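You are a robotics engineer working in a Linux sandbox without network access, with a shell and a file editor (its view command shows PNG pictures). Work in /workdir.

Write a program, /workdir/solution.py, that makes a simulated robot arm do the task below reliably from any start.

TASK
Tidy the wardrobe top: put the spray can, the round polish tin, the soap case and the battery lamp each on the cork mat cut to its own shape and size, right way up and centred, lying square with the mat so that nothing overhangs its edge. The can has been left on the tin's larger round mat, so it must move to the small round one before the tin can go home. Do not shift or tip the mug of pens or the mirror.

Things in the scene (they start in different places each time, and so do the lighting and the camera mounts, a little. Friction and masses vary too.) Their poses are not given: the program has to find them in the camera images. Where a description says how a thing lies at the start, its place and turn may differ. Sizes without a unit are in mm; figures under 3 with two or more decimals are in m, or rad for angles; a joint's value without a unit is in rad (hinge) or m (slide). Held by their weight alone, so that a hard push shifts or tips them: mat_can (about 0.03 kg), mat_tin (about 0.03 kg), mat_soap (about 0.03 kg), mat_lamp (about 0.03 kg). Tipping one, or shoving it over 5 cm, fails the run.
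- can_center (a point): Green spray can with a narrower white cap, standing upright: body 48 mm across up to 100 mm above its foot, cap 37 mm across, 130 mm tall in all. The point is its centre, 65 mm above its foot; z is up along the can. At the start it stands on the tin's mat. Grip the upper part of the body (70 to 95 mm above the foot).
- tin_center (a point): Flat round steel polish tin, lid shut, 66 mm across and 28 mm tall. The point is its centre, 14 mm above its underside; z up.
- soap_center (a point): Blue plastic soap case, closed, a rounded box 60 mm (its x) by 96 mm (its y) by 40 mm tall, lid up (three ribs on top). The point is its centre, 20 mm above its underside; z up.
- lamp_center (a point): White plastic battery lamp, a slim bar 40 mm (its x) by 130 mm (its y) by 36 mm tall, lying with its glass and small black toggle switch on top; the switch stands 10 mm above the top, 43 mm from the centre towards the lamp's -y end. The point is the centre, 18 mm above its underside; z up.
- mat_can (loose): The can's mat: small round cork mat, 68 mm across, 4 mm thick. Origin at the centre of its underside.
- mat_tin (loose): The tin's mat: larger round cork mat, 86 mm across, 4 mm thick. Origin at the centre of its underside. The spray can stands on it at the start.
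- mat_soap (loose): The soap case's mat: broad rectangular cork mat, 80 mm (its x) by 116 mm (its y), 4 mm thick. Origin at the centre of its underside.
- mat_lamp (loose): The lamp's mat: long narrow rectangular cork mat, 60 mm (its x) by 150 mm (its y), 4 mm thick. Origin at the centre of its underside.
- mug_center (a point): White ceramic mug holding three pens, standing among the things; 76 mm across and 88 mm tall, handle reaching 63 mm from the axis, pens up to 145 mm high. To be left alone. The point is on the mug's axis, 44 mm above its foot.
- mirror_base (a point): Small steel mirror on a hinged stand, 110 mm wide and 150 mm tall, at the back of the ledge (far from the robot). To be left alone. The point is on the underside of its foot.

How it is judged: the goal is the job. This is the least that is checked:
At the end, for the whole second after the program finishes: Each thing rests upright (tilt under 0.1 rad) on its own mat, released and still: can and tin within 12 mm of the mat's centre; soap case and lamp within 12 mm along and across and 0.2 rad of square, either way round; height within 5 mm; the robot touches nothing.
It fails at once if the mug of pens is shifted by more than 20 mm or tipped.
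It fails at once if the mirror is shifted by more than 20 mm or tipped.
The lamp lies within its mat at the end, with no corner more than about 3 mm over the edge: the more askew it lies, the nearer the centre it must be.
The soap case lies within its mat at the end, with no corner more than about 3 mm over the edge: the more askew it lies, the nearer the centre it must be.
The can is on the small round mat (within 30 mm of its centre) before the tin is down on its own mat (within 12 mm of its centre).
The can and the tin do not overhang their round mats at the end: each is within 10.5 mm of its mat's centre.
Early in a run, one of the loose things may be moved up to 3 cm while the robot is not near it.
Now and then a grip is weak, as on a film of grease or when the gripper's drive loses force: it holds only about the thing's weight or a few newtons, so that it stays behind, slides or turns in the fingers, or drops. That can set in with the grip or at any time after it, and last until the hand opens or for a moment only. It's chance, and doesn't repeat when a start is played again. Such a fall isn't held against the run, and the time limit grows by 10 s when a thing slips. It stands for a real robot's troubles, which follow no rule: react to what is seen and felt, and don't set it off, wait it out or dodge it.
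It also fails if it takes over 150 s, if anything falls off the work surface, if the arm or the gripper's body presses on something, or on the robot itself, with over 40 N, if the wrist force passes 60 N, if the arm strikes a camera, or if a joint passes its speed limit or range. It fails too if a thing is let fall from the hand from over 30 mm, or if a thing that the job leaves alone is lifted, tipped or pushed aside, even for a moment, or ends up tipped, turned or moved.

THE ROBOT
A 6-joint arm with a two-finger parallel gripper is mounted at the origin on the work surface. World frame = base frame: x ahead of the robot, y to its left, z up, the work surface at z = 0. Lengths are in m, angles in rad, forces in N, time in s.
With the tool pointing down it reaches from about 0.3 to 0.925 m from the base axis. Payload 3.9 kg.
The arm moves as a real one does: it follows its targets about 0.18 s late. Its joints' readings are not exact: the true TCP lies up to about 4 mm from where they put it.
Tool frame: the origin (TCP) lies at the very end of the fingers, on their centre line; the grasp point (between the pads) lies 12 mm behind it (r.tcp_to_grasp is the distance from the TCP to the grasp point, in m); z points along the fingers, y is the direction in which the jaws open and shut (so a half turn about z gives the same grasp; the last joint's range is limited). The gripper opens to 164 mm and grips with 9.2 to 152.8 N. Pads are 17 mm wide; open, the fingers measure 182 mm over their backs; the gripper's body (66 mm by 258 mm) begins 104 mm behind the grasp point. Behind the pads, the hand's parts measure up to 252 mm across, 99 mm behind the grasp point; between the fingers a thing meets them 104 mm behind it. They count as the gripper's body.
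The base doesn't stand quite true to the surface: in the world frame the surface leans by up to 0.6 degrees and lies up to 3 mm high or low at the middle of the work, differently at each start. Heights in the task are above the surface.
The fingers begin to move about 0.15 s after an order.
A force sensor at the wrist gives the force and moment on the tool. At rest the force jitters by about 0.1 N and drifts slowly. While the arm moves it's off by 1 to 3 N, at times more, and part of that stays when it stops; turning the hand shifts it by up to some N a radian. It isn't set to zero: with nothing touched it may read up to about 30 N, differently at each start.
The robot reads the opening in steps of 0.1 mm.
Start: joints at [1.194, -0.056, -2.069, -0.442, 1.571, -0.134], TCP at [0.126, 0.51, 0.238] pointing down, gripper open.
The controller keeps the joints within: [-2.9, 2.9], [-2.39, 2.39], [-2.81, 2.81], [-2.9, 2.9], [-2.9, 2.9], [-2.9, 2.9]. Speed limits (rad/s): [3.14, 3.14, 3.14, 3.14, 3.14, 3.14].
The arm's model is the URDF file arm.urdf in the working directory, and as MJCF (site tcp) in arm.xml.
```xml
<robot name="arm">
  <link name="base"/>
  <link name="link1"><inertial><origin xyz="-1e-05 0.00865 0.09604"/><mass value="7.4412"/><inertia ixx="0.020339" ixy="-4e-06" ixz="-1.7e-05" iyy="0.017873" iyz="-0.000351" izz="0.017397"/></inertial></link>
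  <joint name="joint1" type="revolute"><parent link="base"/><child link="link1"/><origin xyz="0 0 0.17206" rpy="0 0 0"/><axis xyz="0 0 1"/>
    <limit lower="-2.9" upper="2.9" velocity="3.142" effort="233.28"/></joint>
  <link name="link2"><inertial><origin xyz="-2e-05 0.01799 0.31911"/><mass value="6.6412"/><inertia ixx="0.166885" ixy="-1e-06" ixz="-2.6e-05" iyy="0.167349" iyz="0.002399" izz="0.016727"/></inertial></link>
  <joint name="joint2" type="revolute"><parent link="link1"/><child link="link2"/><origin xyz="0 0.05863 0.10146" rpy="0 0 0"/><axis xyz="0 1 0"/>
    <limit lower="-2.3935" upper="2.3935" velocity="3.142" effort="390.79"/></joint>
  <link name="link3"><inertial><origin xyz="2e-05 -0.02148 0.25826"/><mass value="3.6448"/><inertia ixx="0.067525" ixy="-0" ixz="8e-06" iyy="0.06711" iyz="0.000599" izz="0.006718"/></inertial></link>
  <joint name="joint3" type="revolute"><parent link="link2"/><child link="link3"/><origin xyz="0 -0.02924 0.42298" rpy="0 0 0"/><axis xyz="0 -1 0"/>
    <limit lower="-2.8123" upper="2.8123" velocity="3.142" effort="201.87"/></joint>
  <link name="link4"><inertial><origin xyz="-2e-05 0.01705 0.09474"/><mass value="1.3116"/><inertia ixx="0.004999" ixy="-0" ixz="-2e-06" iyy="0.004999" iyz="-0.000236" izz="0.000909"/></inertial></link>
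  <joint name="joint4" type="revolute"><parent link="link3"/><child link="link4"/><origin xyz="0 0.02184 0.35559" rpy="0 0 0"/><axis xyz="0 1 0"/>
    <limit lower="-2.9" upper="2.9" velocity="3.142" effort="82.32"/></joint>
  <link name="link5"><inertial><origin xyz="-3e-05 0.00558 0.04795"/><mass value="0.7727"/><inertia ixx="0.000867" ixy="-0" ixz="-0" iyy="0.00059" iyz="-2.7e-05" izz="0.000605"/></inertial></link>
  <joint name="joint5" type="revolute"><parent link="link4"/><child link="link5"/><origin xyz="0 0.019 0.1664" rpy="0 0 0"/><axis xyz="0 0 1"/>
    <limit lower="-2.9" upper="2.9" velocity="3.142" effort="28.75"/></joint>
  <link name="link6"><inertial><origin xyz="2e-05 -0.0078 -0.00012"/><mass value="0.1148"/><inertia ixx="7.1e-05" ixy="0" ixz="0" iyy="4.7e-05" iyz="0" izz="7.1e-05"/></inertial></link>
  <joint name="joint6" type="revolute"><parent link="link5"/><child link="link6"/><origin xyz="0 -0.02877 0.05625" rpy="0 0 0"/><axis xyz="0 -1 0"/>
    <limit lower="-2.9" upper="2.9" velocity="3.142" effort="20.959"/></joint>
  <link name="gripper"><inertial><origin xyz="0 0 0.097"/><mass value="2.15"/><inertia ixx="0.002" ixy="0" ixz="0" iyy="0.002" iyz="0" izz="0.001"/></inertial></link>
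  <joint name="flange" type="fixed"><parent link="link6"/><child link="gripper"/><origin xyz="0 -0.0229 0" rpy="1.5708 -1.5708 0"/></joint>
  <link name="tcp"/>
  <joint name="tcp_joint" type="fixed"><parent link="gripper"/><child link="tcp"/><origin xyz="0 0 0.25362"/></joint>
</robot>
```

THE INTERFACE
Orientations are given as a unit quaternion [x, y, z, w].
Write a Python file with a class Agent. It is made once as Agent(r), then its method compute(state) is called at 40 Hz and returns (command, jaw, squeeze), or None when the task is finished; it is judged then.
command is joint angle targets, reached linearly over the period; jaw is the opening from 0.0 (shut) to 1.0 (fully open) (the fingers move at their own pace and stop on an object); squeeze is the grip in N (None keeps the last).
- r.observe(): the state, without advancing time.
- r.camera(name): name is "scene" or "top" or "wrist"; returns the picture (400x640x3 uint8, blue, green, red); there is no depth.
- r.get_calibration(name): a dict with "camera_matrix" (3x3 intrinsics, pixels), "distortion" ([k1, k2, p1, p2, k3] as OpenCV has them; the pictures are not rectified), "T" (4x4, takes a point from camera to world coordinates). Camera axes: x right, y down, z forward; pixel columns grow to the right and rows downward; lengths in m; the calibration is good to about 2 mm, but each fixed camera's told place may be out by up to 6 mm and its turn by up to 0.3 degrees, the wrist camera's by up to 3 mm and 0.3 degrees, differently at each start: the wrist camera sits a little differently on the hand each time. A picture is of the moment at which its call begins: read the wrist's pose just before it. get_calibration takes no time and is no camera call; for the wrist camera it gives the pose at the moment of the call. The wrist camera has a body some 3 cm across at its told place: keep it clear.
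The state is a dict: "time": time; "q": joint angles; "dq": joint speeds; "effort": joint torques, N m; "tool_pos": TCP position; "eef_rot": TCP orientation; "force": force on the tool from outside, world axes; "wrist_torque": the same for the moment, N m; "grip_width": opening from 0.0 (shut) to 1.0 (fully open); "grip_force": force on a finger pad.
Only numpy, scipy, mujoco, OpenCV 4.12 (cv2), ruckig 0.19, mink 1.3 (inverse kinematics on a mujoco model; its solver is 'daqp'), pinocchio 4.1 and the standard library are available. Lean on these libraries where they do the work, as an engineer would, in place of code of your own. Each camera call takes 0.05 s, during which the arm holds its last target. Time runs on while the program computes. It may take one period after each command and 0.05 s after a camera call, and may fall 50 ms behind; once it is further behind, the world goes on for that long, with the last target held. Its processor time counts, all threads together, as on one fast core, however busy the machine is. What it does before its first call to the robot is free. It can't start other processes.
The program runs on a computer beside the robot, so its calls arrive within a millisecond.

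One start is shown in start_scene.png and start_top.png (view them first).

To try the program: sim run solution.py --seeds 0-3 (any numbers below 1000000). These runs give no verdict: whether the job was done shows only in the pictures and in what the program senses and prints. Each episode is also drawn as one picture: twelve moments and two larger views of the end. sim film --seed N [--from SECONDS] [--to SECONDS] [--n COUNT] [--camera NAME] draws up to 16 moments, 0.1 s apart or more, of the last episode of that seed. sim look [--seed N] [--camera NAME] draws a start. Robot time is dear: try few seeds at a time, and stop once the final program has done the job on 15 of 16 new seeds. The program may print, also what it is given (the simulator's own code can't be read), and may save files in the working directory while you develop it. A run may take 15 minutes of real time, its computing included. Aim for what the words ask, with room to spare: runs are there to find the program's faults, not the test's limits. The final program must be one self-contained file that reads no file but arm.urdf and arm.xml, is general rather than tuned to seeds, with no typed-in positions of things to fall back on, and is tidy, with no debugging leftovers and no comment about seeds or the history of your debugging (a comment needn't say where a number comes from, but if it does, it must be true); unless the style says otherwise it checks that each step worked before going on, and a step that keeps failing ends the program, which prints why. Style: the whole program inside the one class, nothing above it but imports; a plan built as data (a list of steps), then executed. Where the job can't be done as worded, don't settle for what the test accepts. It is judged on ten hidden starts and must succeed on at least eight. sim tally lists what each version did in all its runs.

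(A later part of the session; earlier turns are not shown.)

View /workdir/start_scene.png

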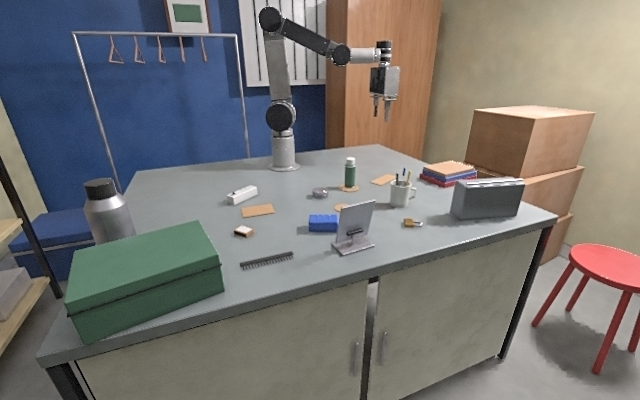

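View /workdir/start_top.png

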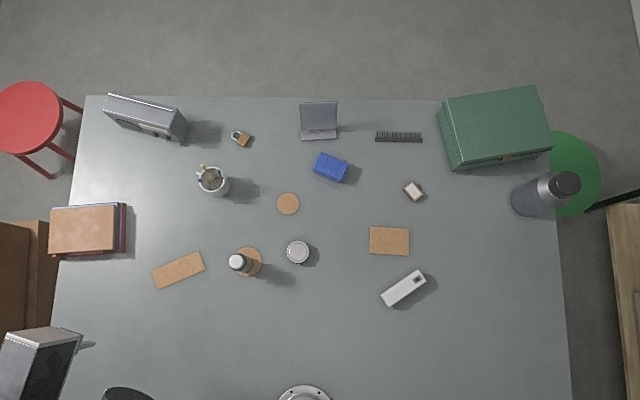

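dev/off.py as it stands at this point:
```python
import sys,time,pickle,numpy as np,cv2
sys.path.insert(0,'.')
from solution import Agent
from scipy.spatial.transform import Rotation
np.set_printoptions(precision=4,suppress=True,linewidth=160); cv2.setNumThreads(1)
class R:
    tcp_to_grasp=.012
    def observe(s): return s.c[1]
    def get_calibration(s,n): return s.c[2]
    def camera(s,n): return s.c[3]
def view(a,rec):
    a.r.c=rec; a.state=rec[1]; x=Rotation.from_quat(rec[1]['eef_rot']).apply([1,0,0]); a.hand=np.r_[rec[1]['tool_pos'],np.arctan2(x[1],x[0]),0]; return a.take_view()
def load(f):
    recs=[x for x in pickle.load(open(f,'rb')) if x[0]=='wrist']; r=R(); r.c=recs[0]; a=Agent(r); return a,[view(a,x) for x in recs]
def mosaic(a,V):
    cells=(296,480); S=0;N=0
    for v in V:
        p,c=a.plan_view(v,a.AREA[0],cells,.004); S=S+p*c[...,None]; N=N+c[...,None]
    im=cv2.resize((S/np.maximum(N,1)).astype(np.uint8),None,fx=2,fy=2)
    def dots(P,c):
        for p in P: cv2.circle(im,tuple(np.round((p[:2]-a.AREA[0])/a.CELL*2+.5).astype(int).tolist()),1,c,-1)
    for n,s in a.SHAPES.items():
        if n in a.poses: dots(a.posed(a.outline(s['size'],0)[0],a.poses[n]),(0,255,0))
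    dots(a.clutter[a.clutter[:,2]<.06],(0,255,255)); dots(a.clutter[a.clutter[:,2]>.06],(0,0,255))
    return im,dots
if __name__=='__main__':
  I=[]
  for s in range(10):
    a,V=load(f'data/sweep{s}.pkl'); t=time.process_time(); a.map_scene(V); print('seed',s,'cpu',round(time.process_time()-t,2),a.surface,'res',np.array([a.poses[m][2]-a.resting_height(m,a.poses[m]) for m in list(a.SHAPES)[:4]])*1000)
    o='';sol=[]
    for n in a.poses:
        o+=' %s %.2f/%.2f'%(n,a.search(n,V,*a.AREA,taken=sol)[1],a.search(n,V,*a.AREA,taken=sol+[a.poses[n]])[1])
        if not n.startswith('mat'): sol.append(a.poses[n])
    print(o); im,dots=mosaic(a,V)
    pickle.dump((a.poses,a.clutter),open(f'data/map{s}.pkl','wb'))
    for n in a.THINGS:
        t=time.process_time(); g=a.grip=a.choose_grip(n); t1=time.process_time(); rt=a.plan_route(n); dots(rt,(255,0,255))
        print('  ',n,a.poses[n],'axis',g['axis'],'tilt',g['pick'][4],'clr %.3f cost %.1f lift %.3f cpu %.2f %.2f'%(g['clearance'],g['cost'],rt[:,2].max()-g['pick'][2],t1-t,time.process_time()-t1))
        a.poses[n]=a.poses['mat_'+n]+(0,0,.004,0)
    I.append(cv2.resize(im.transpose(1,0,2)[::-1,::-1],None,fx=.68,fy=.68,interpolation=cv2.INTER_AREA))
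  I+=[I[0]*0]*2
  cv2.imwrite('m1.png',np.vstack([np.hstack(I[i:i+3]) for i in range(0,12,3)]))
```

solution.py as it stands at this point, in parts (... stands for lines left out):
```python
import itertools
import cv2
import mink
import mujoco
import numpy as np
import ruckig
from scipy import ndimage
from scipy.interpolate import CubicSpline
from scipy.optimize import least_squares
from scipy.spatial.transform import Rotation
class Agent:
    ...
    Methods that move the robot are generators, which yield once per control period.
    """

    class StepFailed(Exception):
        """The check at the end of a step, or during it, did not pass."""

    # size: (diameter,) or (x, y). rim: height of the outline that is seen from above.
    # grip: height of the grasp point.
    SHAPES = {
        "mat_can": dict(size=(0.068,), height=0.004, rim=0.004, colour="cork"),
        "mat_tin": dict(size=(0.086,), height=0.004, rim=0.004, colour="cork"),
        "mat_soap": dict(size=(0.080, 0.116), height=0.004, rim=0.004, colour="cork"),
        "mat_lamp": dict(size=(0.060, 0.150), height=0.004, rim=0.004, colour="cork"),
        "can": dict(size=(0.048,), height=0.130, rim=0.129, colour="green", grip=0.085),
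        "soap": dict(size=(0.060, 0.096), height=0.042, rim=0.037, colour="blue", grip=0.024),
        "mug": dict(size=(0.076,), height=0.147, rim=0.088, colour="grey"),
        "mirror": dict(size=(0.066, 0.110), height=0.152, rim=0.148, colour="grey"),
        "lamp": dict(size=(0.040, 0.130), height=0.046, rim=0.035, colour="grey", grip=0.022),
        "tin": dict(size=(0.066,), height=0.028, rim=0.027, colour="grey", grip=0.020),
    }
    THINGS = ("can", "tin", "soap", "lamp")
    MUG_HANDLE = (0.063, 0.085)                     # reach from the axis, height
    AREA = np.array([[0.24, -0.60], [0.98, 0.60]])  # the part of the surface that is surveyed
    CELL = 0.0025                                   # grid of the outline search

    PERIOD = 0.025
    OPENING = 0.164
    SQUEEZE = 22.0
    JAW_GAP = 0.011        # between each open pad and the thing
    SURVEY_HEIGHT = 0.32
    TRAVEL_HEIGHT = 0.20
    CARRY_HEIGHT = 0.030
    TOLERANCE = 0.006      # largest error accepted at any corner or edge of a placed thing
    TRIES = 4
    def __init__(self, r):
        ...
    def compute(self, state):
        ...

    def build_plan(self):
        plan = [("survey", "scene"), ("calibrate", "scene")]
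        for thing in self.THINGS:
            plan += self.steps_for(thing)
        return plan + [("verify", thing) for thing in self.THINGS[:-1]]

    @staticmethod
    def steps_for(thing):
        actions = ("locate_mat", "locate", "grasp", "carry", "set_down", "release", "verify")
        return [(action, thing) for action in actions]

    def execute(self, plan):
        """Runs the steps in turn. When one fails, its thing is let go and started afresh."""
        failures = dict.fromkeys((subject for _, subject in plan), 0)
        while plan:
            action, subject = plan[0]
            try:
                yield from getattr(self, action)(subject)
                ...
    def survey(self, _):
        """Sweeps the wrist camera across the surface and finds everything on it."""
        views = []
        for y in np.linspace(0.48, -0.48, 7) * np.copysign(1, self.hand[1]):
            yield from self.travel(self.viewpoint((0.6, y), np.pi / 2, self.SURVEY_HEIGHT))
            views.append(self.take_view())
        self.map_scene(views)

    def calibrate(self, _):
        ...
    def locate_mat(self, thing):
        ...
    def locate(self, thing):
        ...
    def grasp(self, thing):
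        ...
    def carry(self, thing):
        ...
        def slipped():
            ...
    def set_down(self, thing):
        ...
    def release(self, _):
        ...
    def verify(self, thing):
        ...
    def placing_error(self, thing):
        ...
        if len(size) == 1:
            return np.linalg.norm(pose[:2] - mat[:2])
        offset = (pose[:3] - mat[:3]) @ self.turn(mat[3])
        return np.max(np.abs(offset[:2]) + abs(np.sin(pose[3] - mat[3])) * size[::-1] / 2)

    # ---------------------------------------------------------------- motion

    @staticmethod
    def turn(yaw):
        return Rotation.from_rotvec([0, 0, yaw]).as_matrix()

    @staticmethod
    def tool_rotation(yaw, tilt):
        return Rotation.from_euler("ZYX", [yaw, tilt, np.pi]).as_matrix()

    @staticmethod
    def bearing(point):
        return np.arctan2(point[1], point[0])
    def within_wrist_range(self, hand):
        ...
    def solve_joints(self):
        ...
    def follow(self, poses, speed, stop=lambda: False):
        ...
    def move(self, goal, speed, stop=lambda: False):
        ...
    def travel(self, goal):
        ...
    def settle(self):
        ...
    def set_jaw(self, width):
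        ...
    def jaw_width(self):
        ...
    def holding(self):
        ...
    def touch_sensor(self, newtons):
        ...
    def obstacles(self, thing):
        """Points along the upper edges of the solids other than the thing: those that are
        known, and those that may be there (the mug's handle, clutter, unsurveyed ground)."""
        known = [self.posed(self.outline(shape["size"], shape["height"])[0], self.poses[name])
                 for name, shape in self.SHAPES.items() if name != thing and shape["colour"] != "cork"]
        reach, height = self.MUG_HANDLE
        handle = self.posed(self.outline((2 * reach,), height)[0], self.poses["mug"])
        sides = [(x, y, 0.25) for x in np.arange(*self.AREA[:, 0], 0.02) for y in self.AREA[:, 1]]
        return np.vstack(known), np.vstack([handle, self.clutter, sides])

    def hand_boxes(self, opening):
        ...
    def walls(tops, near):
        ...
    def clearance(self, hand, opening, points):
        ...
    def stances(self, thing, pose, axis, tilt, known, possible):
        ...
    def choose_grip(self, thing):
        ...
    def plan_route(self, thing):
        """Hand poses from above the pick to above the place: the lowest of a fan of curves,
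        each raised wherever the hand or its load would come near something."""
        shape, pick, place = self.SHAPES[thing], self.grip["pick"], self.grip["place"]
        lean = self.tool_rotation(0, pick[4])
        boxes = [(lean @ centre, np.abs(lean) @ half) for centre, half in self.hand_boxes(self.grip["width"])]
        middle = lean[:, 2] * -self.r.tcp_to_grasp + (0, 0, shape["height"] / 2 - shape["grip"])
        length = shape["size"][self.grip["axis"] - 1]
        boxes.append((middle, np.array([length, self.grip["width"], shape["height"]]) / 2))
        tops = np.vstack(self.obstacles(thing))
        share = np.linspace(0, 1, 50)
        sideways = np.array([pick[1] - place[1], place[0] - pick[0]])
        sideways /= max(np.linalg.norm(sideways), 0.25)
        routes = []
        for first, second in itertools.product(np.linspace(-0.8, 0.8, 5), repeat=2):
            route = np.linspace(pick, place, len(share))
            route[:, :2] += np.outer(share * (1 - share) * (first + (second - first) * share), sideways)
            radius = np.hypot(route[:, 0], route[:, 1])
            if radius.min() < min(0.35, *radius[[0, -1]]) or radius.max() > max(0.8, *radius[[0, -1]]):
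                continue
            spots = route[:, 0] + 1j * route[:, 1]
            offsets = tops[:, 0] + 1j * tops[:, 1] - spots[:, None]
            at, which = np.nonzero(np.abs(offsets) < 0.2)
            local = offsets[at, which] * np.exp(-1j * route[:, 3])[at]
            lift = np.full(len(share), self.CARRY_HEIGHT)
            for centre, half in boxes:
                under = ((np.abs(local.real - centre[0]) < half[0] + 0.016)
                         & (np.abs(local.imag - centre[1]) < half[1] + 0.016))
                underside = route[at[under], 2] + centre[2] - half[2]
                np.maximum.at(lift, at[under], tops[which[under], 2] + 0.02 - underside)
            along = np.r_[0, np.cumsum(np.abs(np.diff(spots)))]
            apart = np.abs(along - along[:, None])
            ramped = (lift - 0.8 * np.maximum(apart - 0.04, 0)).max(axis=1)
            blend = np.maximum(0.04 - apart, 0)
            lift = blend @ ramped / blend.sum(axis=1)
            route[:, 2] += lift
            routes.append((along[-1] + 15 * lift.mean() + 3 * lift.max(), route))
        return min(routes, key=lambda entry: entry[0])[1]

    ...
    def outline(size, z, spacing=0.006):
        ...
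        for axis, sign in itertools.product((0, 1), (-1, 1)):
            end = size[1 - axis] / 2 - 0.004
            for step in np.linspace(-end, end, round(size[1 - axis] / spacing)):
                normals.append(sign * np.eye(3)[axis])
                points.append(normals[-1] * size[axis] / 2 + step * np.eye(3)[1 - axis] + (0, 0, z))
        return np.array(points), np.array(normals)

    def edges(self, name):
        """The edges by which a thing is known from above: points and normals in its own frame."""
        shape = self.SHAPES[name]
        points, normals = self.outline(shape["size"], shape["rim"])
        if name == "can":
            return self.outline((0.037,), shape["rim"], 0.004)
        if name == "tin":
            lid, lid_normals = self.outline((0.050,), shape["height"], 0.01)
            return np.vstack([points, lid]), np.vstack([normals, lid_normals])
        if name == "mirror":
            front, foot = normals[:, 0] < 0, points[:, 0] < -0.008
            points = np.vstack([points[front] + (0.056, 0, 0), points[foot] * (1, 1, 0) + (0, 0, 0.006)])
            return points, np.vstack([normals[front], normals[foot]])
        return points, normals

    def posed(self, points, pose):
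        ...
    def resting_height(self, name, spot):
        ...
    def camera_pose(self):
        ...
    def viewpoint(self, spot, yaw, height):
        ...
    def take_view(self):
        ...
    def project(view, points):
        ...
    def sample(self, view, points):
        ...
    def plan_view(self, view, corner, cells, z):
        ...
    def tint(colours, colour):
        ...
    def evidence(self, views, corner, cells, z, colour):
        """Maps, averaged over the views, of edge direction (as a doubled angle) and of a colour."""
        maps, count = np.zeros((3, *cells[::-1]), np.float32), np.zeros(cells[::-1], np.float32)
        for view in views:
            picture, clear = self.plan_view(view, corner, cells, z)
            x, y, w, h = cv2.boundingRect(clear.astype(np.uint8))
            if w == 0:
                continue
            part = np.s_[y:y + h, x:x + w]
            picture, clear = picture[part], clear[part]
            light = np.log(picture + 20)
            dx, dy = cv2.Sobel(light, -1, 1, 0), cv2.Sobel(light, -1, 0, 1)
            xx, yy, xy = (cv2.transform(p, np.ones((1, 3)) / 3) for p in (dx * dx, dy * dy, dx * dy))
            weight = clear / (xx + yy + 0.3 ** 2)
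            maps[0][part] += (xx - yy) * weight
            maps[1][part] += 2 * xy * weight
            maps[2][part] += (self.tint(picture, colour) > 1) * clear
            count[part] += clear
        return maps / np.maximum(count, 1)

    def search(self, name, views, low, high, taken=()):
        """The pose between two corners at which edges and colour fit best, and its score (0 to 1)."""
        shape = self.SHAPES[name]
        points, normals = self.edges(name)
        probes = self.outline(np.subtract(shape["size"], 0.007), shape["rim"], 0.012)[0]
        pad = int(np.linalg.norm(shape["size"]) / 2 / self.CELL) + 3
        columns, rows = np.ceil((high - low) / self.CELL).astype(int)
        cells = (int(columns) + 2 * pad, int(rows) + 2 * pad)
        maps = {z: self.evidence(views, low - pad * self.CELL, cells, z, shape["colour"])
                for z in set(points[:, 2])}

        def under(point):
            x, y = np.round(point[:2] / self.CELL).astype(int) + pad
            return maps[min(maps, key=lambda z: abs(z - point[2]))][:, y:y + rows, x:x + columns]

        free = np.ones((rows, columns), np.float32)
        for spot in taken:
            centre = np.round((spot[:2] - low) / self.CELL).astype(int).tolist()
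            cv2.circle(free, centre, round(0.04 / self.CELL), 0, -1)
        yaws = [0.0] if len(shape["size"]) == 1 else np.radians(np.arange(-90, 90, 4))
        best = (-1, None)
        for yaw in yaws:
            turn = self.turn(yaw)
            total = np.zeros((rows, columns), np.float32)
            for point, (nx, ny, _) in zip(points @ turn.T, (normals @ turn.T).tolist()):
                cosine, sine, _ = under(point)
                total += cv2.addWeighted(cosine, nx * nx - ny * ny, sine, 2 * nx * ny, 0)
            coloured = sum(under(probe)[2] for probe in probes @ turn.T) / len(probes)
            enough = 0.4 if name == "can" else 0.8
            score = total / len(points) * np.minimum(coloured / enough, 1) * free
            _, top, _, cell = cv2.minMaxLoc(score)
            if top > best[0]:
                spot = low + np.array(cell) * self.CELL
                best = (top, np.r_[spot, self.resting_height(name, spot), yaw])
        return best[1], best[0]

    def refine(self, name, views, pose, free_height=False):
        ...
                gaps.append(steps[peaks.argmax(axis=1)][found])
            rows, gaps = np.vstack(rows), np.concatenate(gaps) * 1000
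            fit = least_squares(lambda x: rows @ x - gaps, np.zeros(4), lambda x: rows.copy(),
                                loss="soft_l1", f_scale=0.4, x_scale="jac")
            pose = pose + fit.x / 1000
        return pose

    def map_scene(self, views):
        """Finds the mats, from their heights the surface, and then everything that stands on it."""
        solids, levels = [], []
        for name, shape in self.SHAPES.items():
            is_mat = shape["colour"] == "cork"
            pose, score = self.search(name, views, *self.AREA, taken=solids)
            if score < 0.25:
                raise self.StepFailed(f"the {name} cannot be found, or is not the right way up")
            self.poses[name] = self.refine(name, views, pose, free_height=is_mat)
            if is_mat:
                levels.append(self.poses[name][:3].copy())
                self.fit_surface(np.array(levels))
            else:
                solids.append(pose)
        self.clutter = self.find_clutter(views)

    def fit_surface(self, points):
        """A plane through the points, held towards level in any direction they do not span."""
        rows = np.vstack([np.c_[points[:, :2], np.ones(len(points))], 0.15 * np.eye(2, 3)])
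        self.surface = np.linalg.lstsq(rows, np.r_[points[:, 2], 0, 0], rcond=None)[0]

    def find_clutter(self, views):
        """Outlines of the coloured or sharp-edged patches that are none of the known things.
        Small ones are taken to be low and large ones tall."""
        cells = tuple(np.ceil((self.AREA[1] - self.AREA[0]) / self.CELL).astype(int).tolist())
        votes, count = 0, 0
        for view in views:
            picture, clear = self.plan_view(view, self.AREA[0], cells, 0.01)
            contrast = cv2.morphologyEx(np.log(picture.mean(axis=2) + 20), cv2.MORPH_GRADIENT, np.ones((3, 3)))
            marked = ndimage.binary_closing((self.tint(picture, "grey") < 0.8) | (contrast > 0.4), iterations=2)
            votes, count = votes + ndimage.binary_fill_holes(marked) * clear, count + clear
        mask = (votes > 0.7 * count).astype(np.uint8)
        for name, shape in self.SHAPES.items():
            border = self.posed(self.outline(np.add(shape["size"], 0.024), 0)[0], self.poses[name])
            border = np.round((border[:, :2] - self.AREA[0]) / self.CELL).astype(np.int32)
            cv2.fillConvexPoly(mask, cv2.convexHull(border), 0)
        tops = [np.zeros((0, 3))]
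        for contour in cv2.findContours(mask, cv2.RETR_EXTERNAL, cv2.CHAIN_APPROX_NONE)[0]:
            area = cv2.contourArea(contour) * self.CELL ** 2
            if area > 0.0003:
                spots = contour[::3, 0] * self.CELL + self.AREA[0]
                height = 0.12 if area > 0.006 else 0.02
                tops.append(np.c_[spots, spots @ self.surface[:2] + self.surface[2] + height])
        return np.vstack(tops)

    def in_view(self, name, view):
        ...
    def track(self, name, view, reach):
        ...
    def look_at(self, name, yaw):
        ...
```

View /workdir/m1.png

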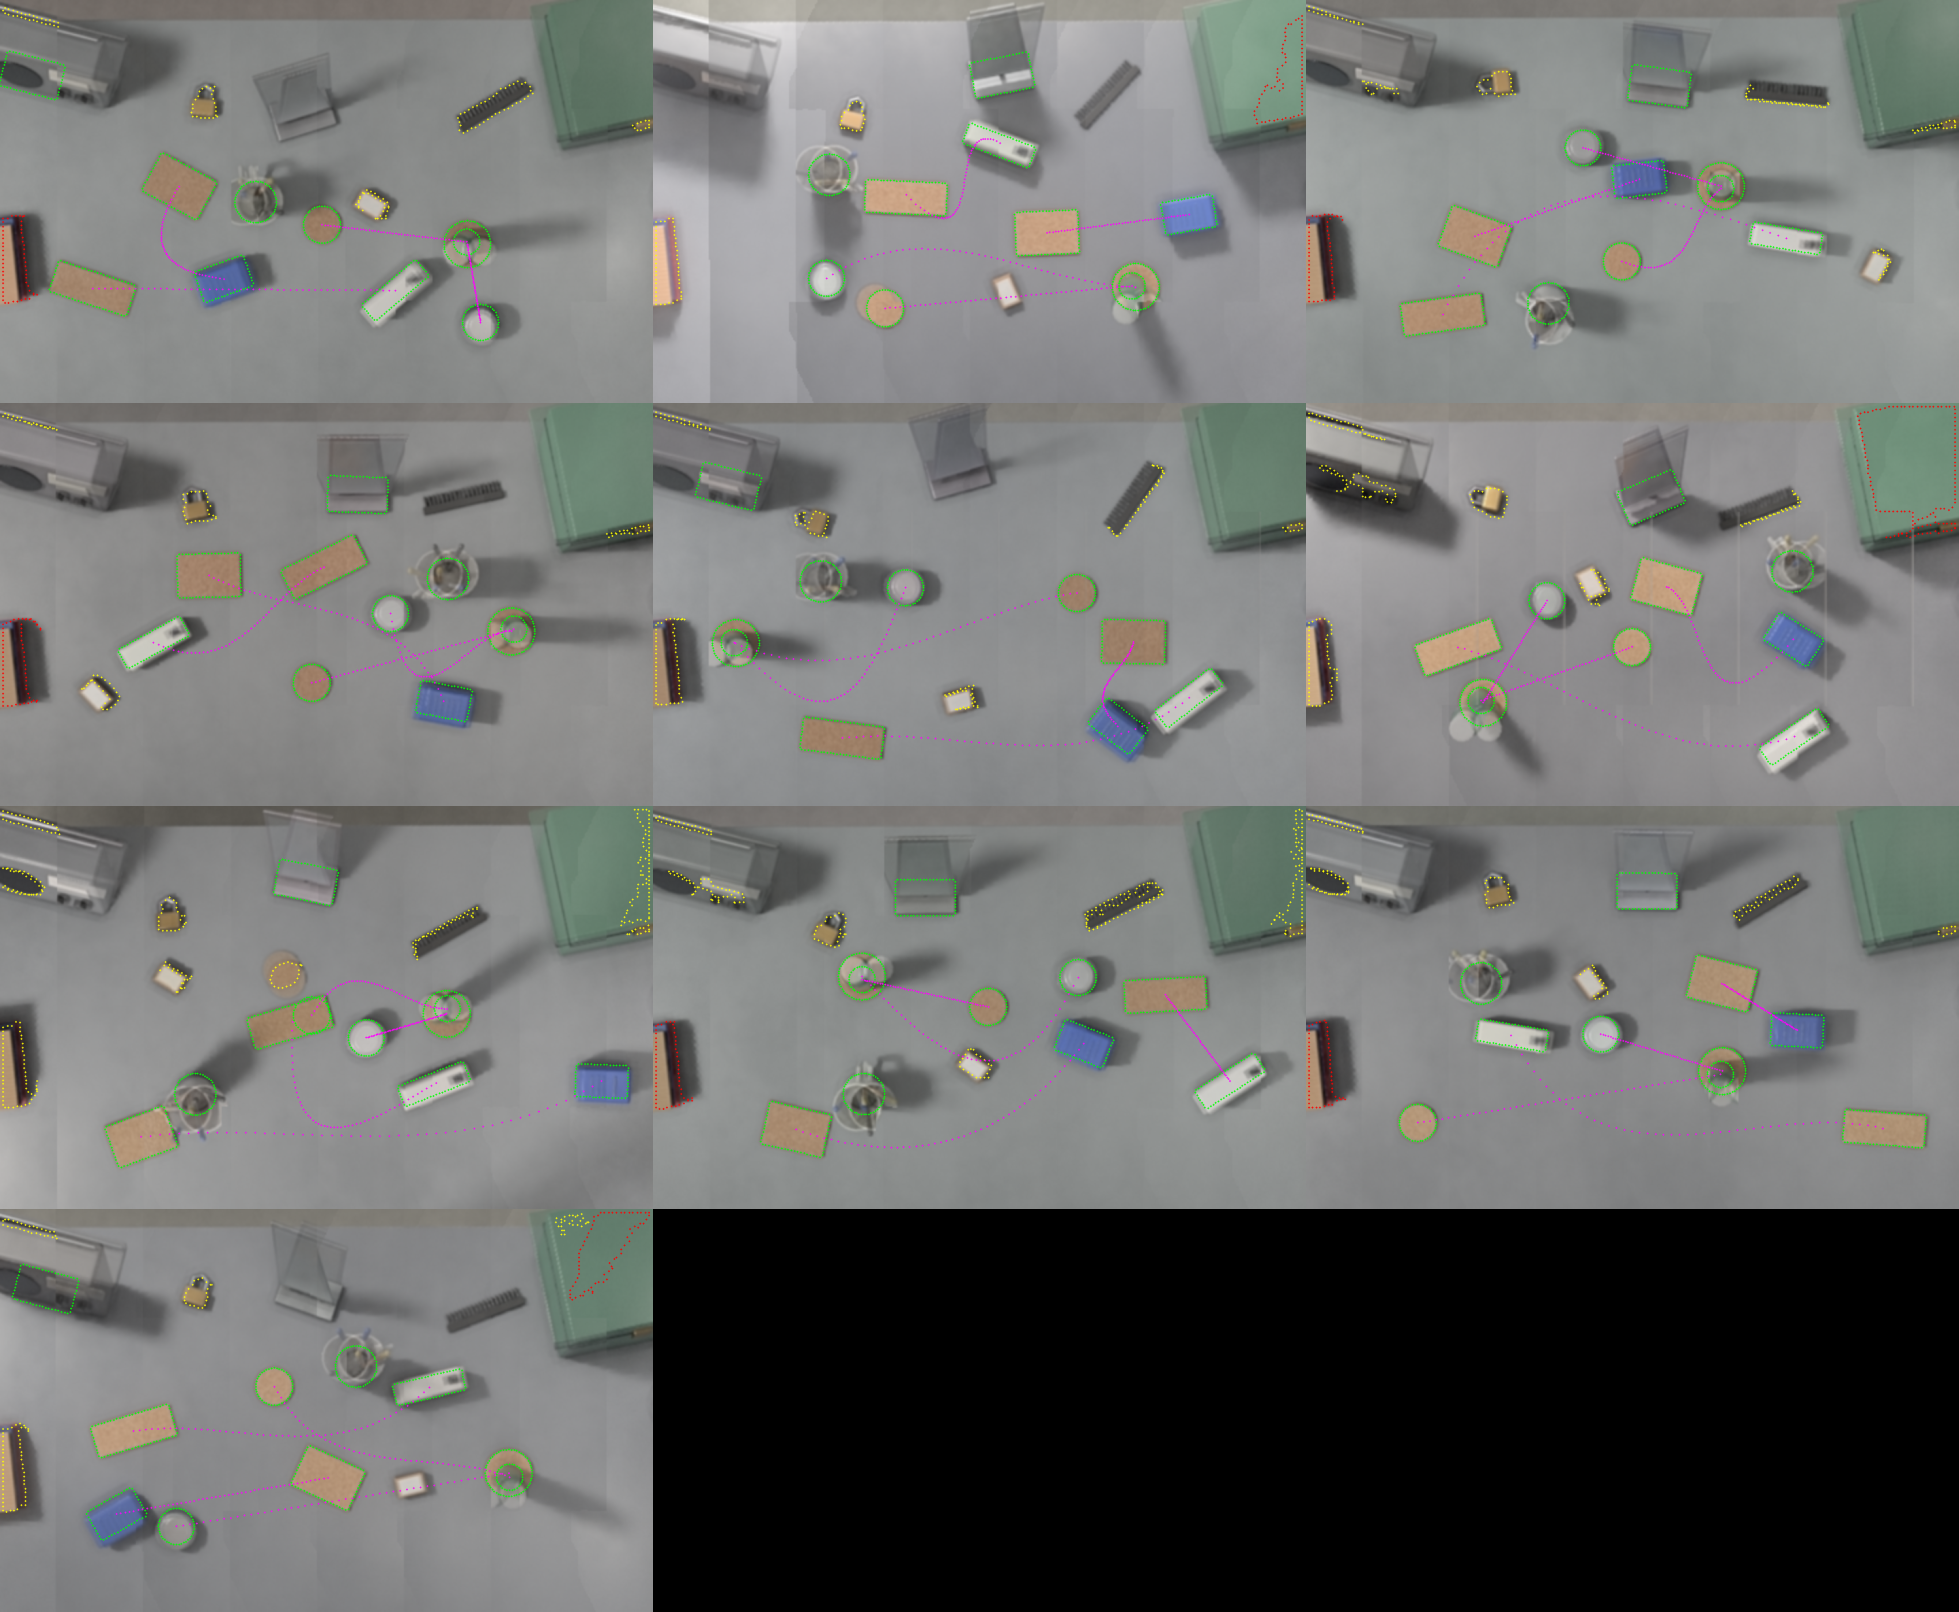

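```bash
cd /workdir; cat > dev/ed.py <<'E'
def sub(a,b,f='solution.py'):
    s=open(f).read(); assert s.count(a)==1,(s.count(a),a); open(f,'w').write(s.replace(a,b))
def span(a,b,new,f='solution.py'):
    s=open(f).read(); i=s.index(a); j=s.index(b,i); open(f,'w').write(s[:i]+new+s[j:])
E
python3 - <<'E'
import sys; sys.path.insert(0,'dev')
from ed import *
sub("[[0.24, -0.60], [0.98, 0.60]]","[[0.24, -0.62], [0.98, 0.62]]")
sub("np.linspace(0.48, -0.48, 7)","np.linspace(0.5, -0.5, 9)")
sub('"mirror": dict(size=(0.066, 0.110), height=0.152, rim=0.148,','"mirror": dict(size=(0.066, 0.110), height=0.010, rim=0.006,')
sub("    # grip: height of the grasp point.\n","    # grip: height of the grasp point. The mirror's entry is its foot; see mirror_plate.\n")
span('        if name == "mirror":','        return points, normals\n\n    def posed','''        if name == "mirror":
            in_front = points[:, 0] < -0.008
            top = self.mirror_plate(np.linspace(-0.05, 0.05, 12), [0.148])
            sides = self.mirror_plate([-0.054, 0.054], np.linspace(0.03, 0.14, 12))
            return (np.vstack([points[in_front], top, sides]),
                    np.vstack([normals[in_front], [(1, 0, 0)] * len(top), np.sign(sides) * (0, 1, 0)]))
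''')
sub("    def edges(self, name):",'''    @staticmethod
    def mirror_plate(across, heights):
        """Points on the mirror's plate, which leans back over its foot."""
        return np.array([(0.225 * z - 0.010, y, z) for y in across for z in heights])

    def edges(self, name):''')
sub("        reach, height = self.MUG_HANDLE\n",'''        plate = self.mirror_plate(np.linspace(-0.055, 0.055, 12), np.linspace(0.03, 0.155, 6))
        known.append(self.posed(plate, self.poses["mirror"]))
        reach, height = self.MUG_HANDLE
''')
sub('''        pad = int(np.linalg.norm(shape["size"]) / 2 / self.CELL) + 3''','''        beyond = self.outline(np.add(shape["size"], 0.014), shape["rim"], 0.012)[0]
        pad = int(np.linalg.norm(shape["size"]) / 2 / self.CELL) + 6''')
sub('''            _, top, _, cell''','''            if shape["colour"] == "cork":
                score *= 1 - sum(under(probe)[2] for probe in beyond @ turn.T) / len(beyond)
            _, top, _, cell''')
span("    def map_scene","    def fit_surface",'''    def sightings(self, name, views, taken):
        """A thing's best pose over a sweep, its score, and the views that agree with it.
        What may have been moved during the sweep is searched for in each view alone."""
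        if name in ("mug", "mirror"):
            return *self.search(name, views, *self.AREA, taken), views
        found = []
        for view in views:
            band = np.clip(view["eye"][:2] + [(-1, -0.16), (1, 0.15)], *self.AREA)
            found.append(self.search(name, [view], *band, taken))
        pose, score = max(found, key=lambda entry: entry[1])
        return pose, score, [view for view, (other, _) in zip(views, found)
                             if np.linalg.norm(other[:2] - pose[:2]) < 0.007]

    def map_scene(self, views):
        """Finds the mats, from their parallax the surface, and then everything that stands on it."""
        solids, levels = [], []
        for name, shape in self.SHAPES.items():
            pose, score, agreeing = self.sightings(name, views, solids)
            if score < 0.3:
                raise self.StepFailed(f"the {name} cannot be found, or is not the right way up")
            gives_level = shape["colour"] == "cork" and len(agreeing) > 1
            self.poses[name] = self.refine(name, agreeing, pose, free_height=gives_level)
            if gives_level:
                levels.append(self.poses[name][:3].copy())
                self.fit_surface(np.array(levels))
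            if shape["colour"] != "cork":
                solids.append(pose)
        self.clutter = self.find_clutter(views)

''')
span("            contrast = cv2.morph","            votes, count = votes",'''            light = np.log(picture + 20)
            grey = light.mean(axis=2)
            hue = light - grey[..., None]
            tinted = np.linalg.norm(hue - np.median(hue[clear > 0], axis=0), axis=2) > 0.13
            sharp = cv2.morphologyEx(grey, cv2.MORPH_GRADIENT, np.ones((3, 3))) > 0.4
            marked = ndimage.binary_closing(tinted | sharp, iterations=2)
''')
span("        boxes = [(lean @ centre","        tops = np.vstack(self.obst",'''        boxes = [(lean @ centre, np.abs(lean) @ half, 0) for centre, half in self.hand_boxes(self.grip["width"])]
        middle = lean[:, 2] * -self.r.tcp_to_grasp + (0, 0, shape["height"] / 2 - shape["grip"])
        load = np.array([shape["size"][self.grip["axis"] - 1], self.grip["width"], shape["height"]]) / 2
        rounding = load[0] if len(shape["size"]) == 1 else 0
        boxes.append((middle, load - (rounding, rounding, 0), rounding))
''')
span("            for centre, half in boxes:\n                under","                underside =",'''            for centre, half, rounding in boxes:
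                outside = np.maximum(np.abs(np.c_[local.real, local.imag] - centre[:2]) - half[:2], 0)
                under = np.hypot(*outside.T) < rounding + 0.014
''')
sub("np.linspace(-0.8, 0.8, 5)","np.linspace(-1.2, 1.2, 9)")
sub("a.search(n,V,*a.AREA,taken=sol)[1],a.search(n,V,*a.AREA,taken=sol+[a.poses[n]])[1]","a.sightings(n,V,sol)[1],a.sightings(n,V,sol+[a.poses[n]])[1]",'dev/off.py')
sub("(296,480)","(296,496)",'dev/off.py')
E
OMP_NUM_THREADS=1 OPENBLAS_NUM_THREADS=1 python3 dev/off.py
```

View /workdir/m1.png

```text
seed 0 cpu 3.94 [-0.0074  0.0076  0.0033] res [-2.2989  1.1498  0.0465  1.1026]
 mat_can 0.63/0.26 mat_tin 0.44/0.20 mat_soap 0.59/0.35 mat_lamp 0.63/0.32 can 0.84/0.26 soap 0.69/0.35 mug 0.65/0.45 mirror 0.63/0.42 lamp 0.93/0.72 tin 0.72/0.53
   can [ 0.5337 -0.2591  0.0014  0.    ] axis 0 tilt 0.0 clr 0.064 cost 0.0 lift 0.037 cpu 0.02 0.10
   tin [ 0.3854 -0.2846 -0.0017 -0.    ] axis 0 tilt 0.0 clr 0.056 cost 0.0 lift 0.034 cpu 0.02 0.07
   soap [0.4663 0.187  0.0013 0.3418] axis 0 tilt 0.0 clr 0.031 cost 0.3 lift 0.033 cpu 0.01 0.13
   lamp [ 0.445  -0.1284 -0.0009  0.7066] axis 0 tilt 0.0 clr 0.026 cost 0.9 lift 0.039 cpu 0.00 0.08
seed 1 cpu 3.75 [ 0.0002 -0.0019 -0.0036] res [ 3.8381 -0.2553  0.5803 -0.325 ]
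 mat_can 0.78/0.27 mat_tin 0.44/0.22 mat_soap 0.81/0.32 mat_lamp 0.81/0.35 can 0.66/0.36 soap 0.71/0.17 mug 0.74/0.40 mirror 0.82/0.33 lamp 0.86/0.59 tin 0.82/0.38
   can [ 0.453  -0.2816  0.001  -0.    ] axis 0 tilt 0.0 clr 0.080 cost 0.0 lift 0.033 cpu 0.01 0.05
   tin [ 0.4666  0.2803 -0.004   0.    ] axis 0 tilt 0.0 clr 0.024 cost 0.0 lift 0.048 cpu 0.02 0.06
   soap [ 0.5842 -0.3867 -0.0027  0.1712] axis 0 tilt 0.0 clr 0.064 cost 0.1 lift 0.034 cpu 0.00 0.06
   lamp [ 0.7109 -0.0377 -0.0034 -0.3539] axis 0 tilt 0.0 clr 0.018 cost 1.0 lift 0.033 cpu 0.01 0.11
seed 2 cpu 3.77 [ 0.      0.0094 -0.0063] res [-1.0187  0.1982  0.3693  0.4512]
 mat_can 0.71/0.34 mat_tin 0.54/0.21 mat_soap 0.63/0.36 mat_lamp 0.71/0.35 can 0.57/0.28 soap 0.76/0.36 mug 0.60/0.34 mirror 0.71/0.40 lamp 0.92/0.66 tin 0.65/0.53
   can [ 0.6318 -0.1639 -0.0038  0.    ] axis 0 tilt 0.0 clr 0.061 cost 0.0 lift 0.031 cpu 0.02 0.10
   tin [ 0.7069  0.0895 -0.0054 -0.    ] axis 0 tilt 0.0 clr 0.038 cost 0.0 lift 0.055 cpu 0.02 0.10
   soap [ 0.649  -0.0138 -0.0064  0.1146] axis 0 tilt -0.2 clr 0.017 cost 3.1 lift 0.039 cpu 0.01 0.08
   lamp [ 0.5405 -0.2847 -0.0089 -0.1639] axis 0 tilt 0.0 clr 0.073 cost 0.1 lift 0.072 cpu 0.00 0.07
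seed 3 cpu 3.47 [ 0.0054  0.0013 -0.0092] res [-0.9827  0.5848  1.1936 -0.7956]
 mat_can 0.63/0.26 mat_tin 0.45/0.21 mat_soap 0.63/0.36 mat_lamp 0.63/0.32 can 0.80/0.28 soap 0.73/0.21 mug 0.62/0.37 mirror 0.73/0.43 lamp 0.94/0.63 tin 0.75/0.50
   can [ 0.563  -0.3461 -0.0026 -0.    ] axis 0 tilt 0.0 clr 0.065 cost 0.0 lift 0.030 cpu 0.02 0.12
   tin [ 0.5916 -0.1191 -0.0061 -0.    ] axis 0 tilt 0.0 clr 0.035 cost 0.0 lift 0.061 cpu 0.03 0.12
   soap [ 0.4309 -0.2174 -0.0071 -0.186 ] axis 0 tilt 0.0 clr 0.042 cost 0.1 lift 0.037 cpu 0.00 0.08
   lamp [ 0.5388  0.3157 -0.0058  0.508 ] axis 0 tilt 0.0 clr 0.043 cost 0.1 lift 0.034 cpu 0.00 0.08
seed 4 cpu 3.8 [-0.0118  0.0006  0.0026] res [-1.0436 -0.553   0.6142  0.9823]
 mat_can 0.66/0.24 mat_tin 0.38/0.22 mat_soap 0.56/0.35 mat_lamp 0.68/0.31 can 0.58/0.27 soap 0.66/0.16 mug 0.63/0.38 mirror 0.71/0.51 lamp 0.93/0.61 tin 0.72/0.40
   can [ 0.5388  0.4496  0.0004 -0.    ] axis 0 tilt 0.0 clr 0.098 cost 0.0 lift 0.030 cpu 0.02 0.10
   tin [ 0.6389  0.135  -0.0049  0.    ] axis 0 tilt 0.0 clr 0.084 cost 0.0 lift 0.035 cpu 0.03 0.08
   soap [ 0.385  -0.2562 -0.0021 -0.6537] axis 0 tilt 0.0 clr 0.023 cost 0.3 lift 0.033 cpu 0.00 0.07
   lamp [ 0.4368 -0.3864 -0.0028  0.6575] axis 0 tilt 0.0 clr 0.042 cost 0.5 lift 0.036 cpu 0.00 0.03
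seed 5 cpu 3.59 [ 0.0008  0.0094 -0.0065] res [-1.6521  0.6336  0.7536  0.2648]
 mat_can 0.87/0.27 mat_tin 0.51/0.23 mat_soap 0.82/0.40 mat_lamp 0.81/0.37 can 0.65/0.34 soap 0.71/0.36 mug 0.63/0.38 mirror 0.73/0.45 lamp 0.78/0.59 tin 0.60/0.43
   can [ 0.4317  0.2767  0.0004 -0.    ] axis 0 tilt 0.0 clr 0.100 cost 0.0 lift 0.030 cpu 0.01 0.06
   tin [ 0.6151  0.1556 -0.0046 -0.    ] axis 0 tilt 0.0 clr 0.099 cost 0.0 lift 0.036 cpu 0.01 0.05
   soap [ 0.5444 -0.297  -0.0089 -0.5616] axis 1 tilt 0.0 clr 0.034 cost 1.8 lift 0.037 cpu 0.01 0.09
   lamp [ 0.3648 -0.2989 -0.009   0.5962] axis 0 tilt 0.0 clr 0.035 cost 0.3 lift 0.040 cpu 0.00 0.05
seed 6 cpu 3.84 [ 0.0001 -0.0016  0.0002] res [-0.153   0.1288  1.0742 -0.1288]
 mat_can 0.65/0.26 mat_tin 0.44/0.21 mat_soap 0.64/0.36 mat_lamp 0.60/0.34 can 0.83/0.27 soap 0.67/0.17 mug 0.58/0.38 mirror 0.69/0.38 lamp 0.88/0.60 tin 0.78/0.54
   can [ 0.6062 -0.2238  0.0046  0.    ] axis 0 tilt 0.0 clr 0.061 cost 0.0 lift 0.030 cpu 0.02 0.09
   tin [ 0.5525 -0.0748  0.0004  0.    ] axis 0 tilt 0.0 clr 0.027 cost 0.0 lift 0.034 cpu 0.02 0.08
   soap [ 0.4735 -0.5074  0.0011 -0.0244] axis 0 tilt 0.0 clr 0.050 cost 0.1 lift 0.104 cpu 0.01 0.05
   lamp [ 0.4679 -0.1994  0.0006  0.3743] axis 1 tilt 0.0 clr 0.021 cost 1.9 lift 0.033 cpu 0.01 0.07
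seed 7 cpu 3.67 [ 0.0025  0.0128 -0.0041] res [-0.9371  1.0621 -0.2867 -0.125 ]
 mat_can 0.68/0.24 mat_tin 0.48/0.20 mat_soap 0.62/0.34 mat_lamp 0.56/0.32 can 0.84/0.28 soap 0.76/0.21 mug 0.63/0.35 mirror 0.73/0.55 lamp 0.89/0.61 tin 0.71/0.52
   can [ 0.6595  0.2143  0.0043 -0.    ] axis 0 tilt 0.0 clr 0.058 cost 0.0 lift 0.030 cpu 0.02 0.12
   tin [ 0.6632 -0.1824 -0.0047 -0.    ] axis 0 tilt 0.0 clr 0.028 cost 0.1 lift 0.061 cpu 0.02 0.10
   soap [ 0.5416 -0.1933 -0.0052 -0.3674] axis 0 tilt 0.0 clr 0.033 cost 0.1 lift 0.058 cpu 0.01 0.10
   lamp [ 0.4734 -0.4619 -0.0087  0.5731] axis 0 tilt 0.0 clr 0.100 cost 0.4 lift 0.036 cpu 0.00 0.04
seed 8 cpu 3.86 [ 0.0002 -0.0009 -0.0042] res [-0.0305 -0.5637  0.0186  0.0119]
 mat_can 0.84/0.39 mat_tin 0.34/0.29 mat_soap 0.79/0.36 mat_lamp 0.74/0.32 can 0.81/0.31 soap 0.71/0.25 mug 0.64/0.40 mirror 0.67/0.46 lamp 0.92/0.67 tin 0.84/0.54
   can [ 0.4854 -0.1635  0.      0.    ] axis 0 tilt 0.0 clr 0.088 cost 0.0 lift 0.030 cpu 0.01 0.07
   tin [ 0.5594  0.0567 -0.0042 -0.    ] axis 0 tilt 0.0 clr 0.044 cost 0.1 lift 0.034 cpu 0.01 0.06
   soap [ 0.5665 -0.3039 -0.0038 -0.0542] axis 0 tilt 0.0 clr 0.070 cost 0.1 lift 0.034 cpu 0.00 0.06
   lamp [ 0.5571  0.2197 -0.0043 -0.163 ] axis 0 tilt -0.2 clr 0.022 cost 3.1 lift 0.105 cpu 0.01 0.06
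seed 9 cpu 3.71 [-0.0075 -0.0041  0.0004] res [-0.8147 -0.3247  1.477  -0.3376]
 mat_can 0.81/0.28 mat_tin 0.40/0.30 mat_soap 0.74/0.38 mat_lamp 0.76/0.37 can 0.40/0.27 soap 0.66/0.15 mug 0.59/0.44 mirror 0.60/0.41 lamp 0.92/0.59 tin 0.67/0.43
   can [ 0.4864 -0.3382  0.0021  0.    ] axis 0 tilt 0.0 clr 0.089 cost 0.0 lift 0.030 cpu 0.02 0.09
   tin [ 0.395   0.2746 -0.0037 -0.    ] axis 0 tilt 0.0 clr 0.044 cost 0.0 lift 0.035 cpu 0.01 0.05
   soap [ 0.4182  0.3843 -0.0043  0.5128] axis 0 tilt 0.0 clr 0.041 cost 0.3 lift 0.037 cpu 0.00 0.04
   lamp [ 0.6505 -0.1889 -0.0037  0.232 ] axis 0 tilt 0.0 clr 0.050 cost 0.0 lift 0.104 cpu 0.00 0.09
```

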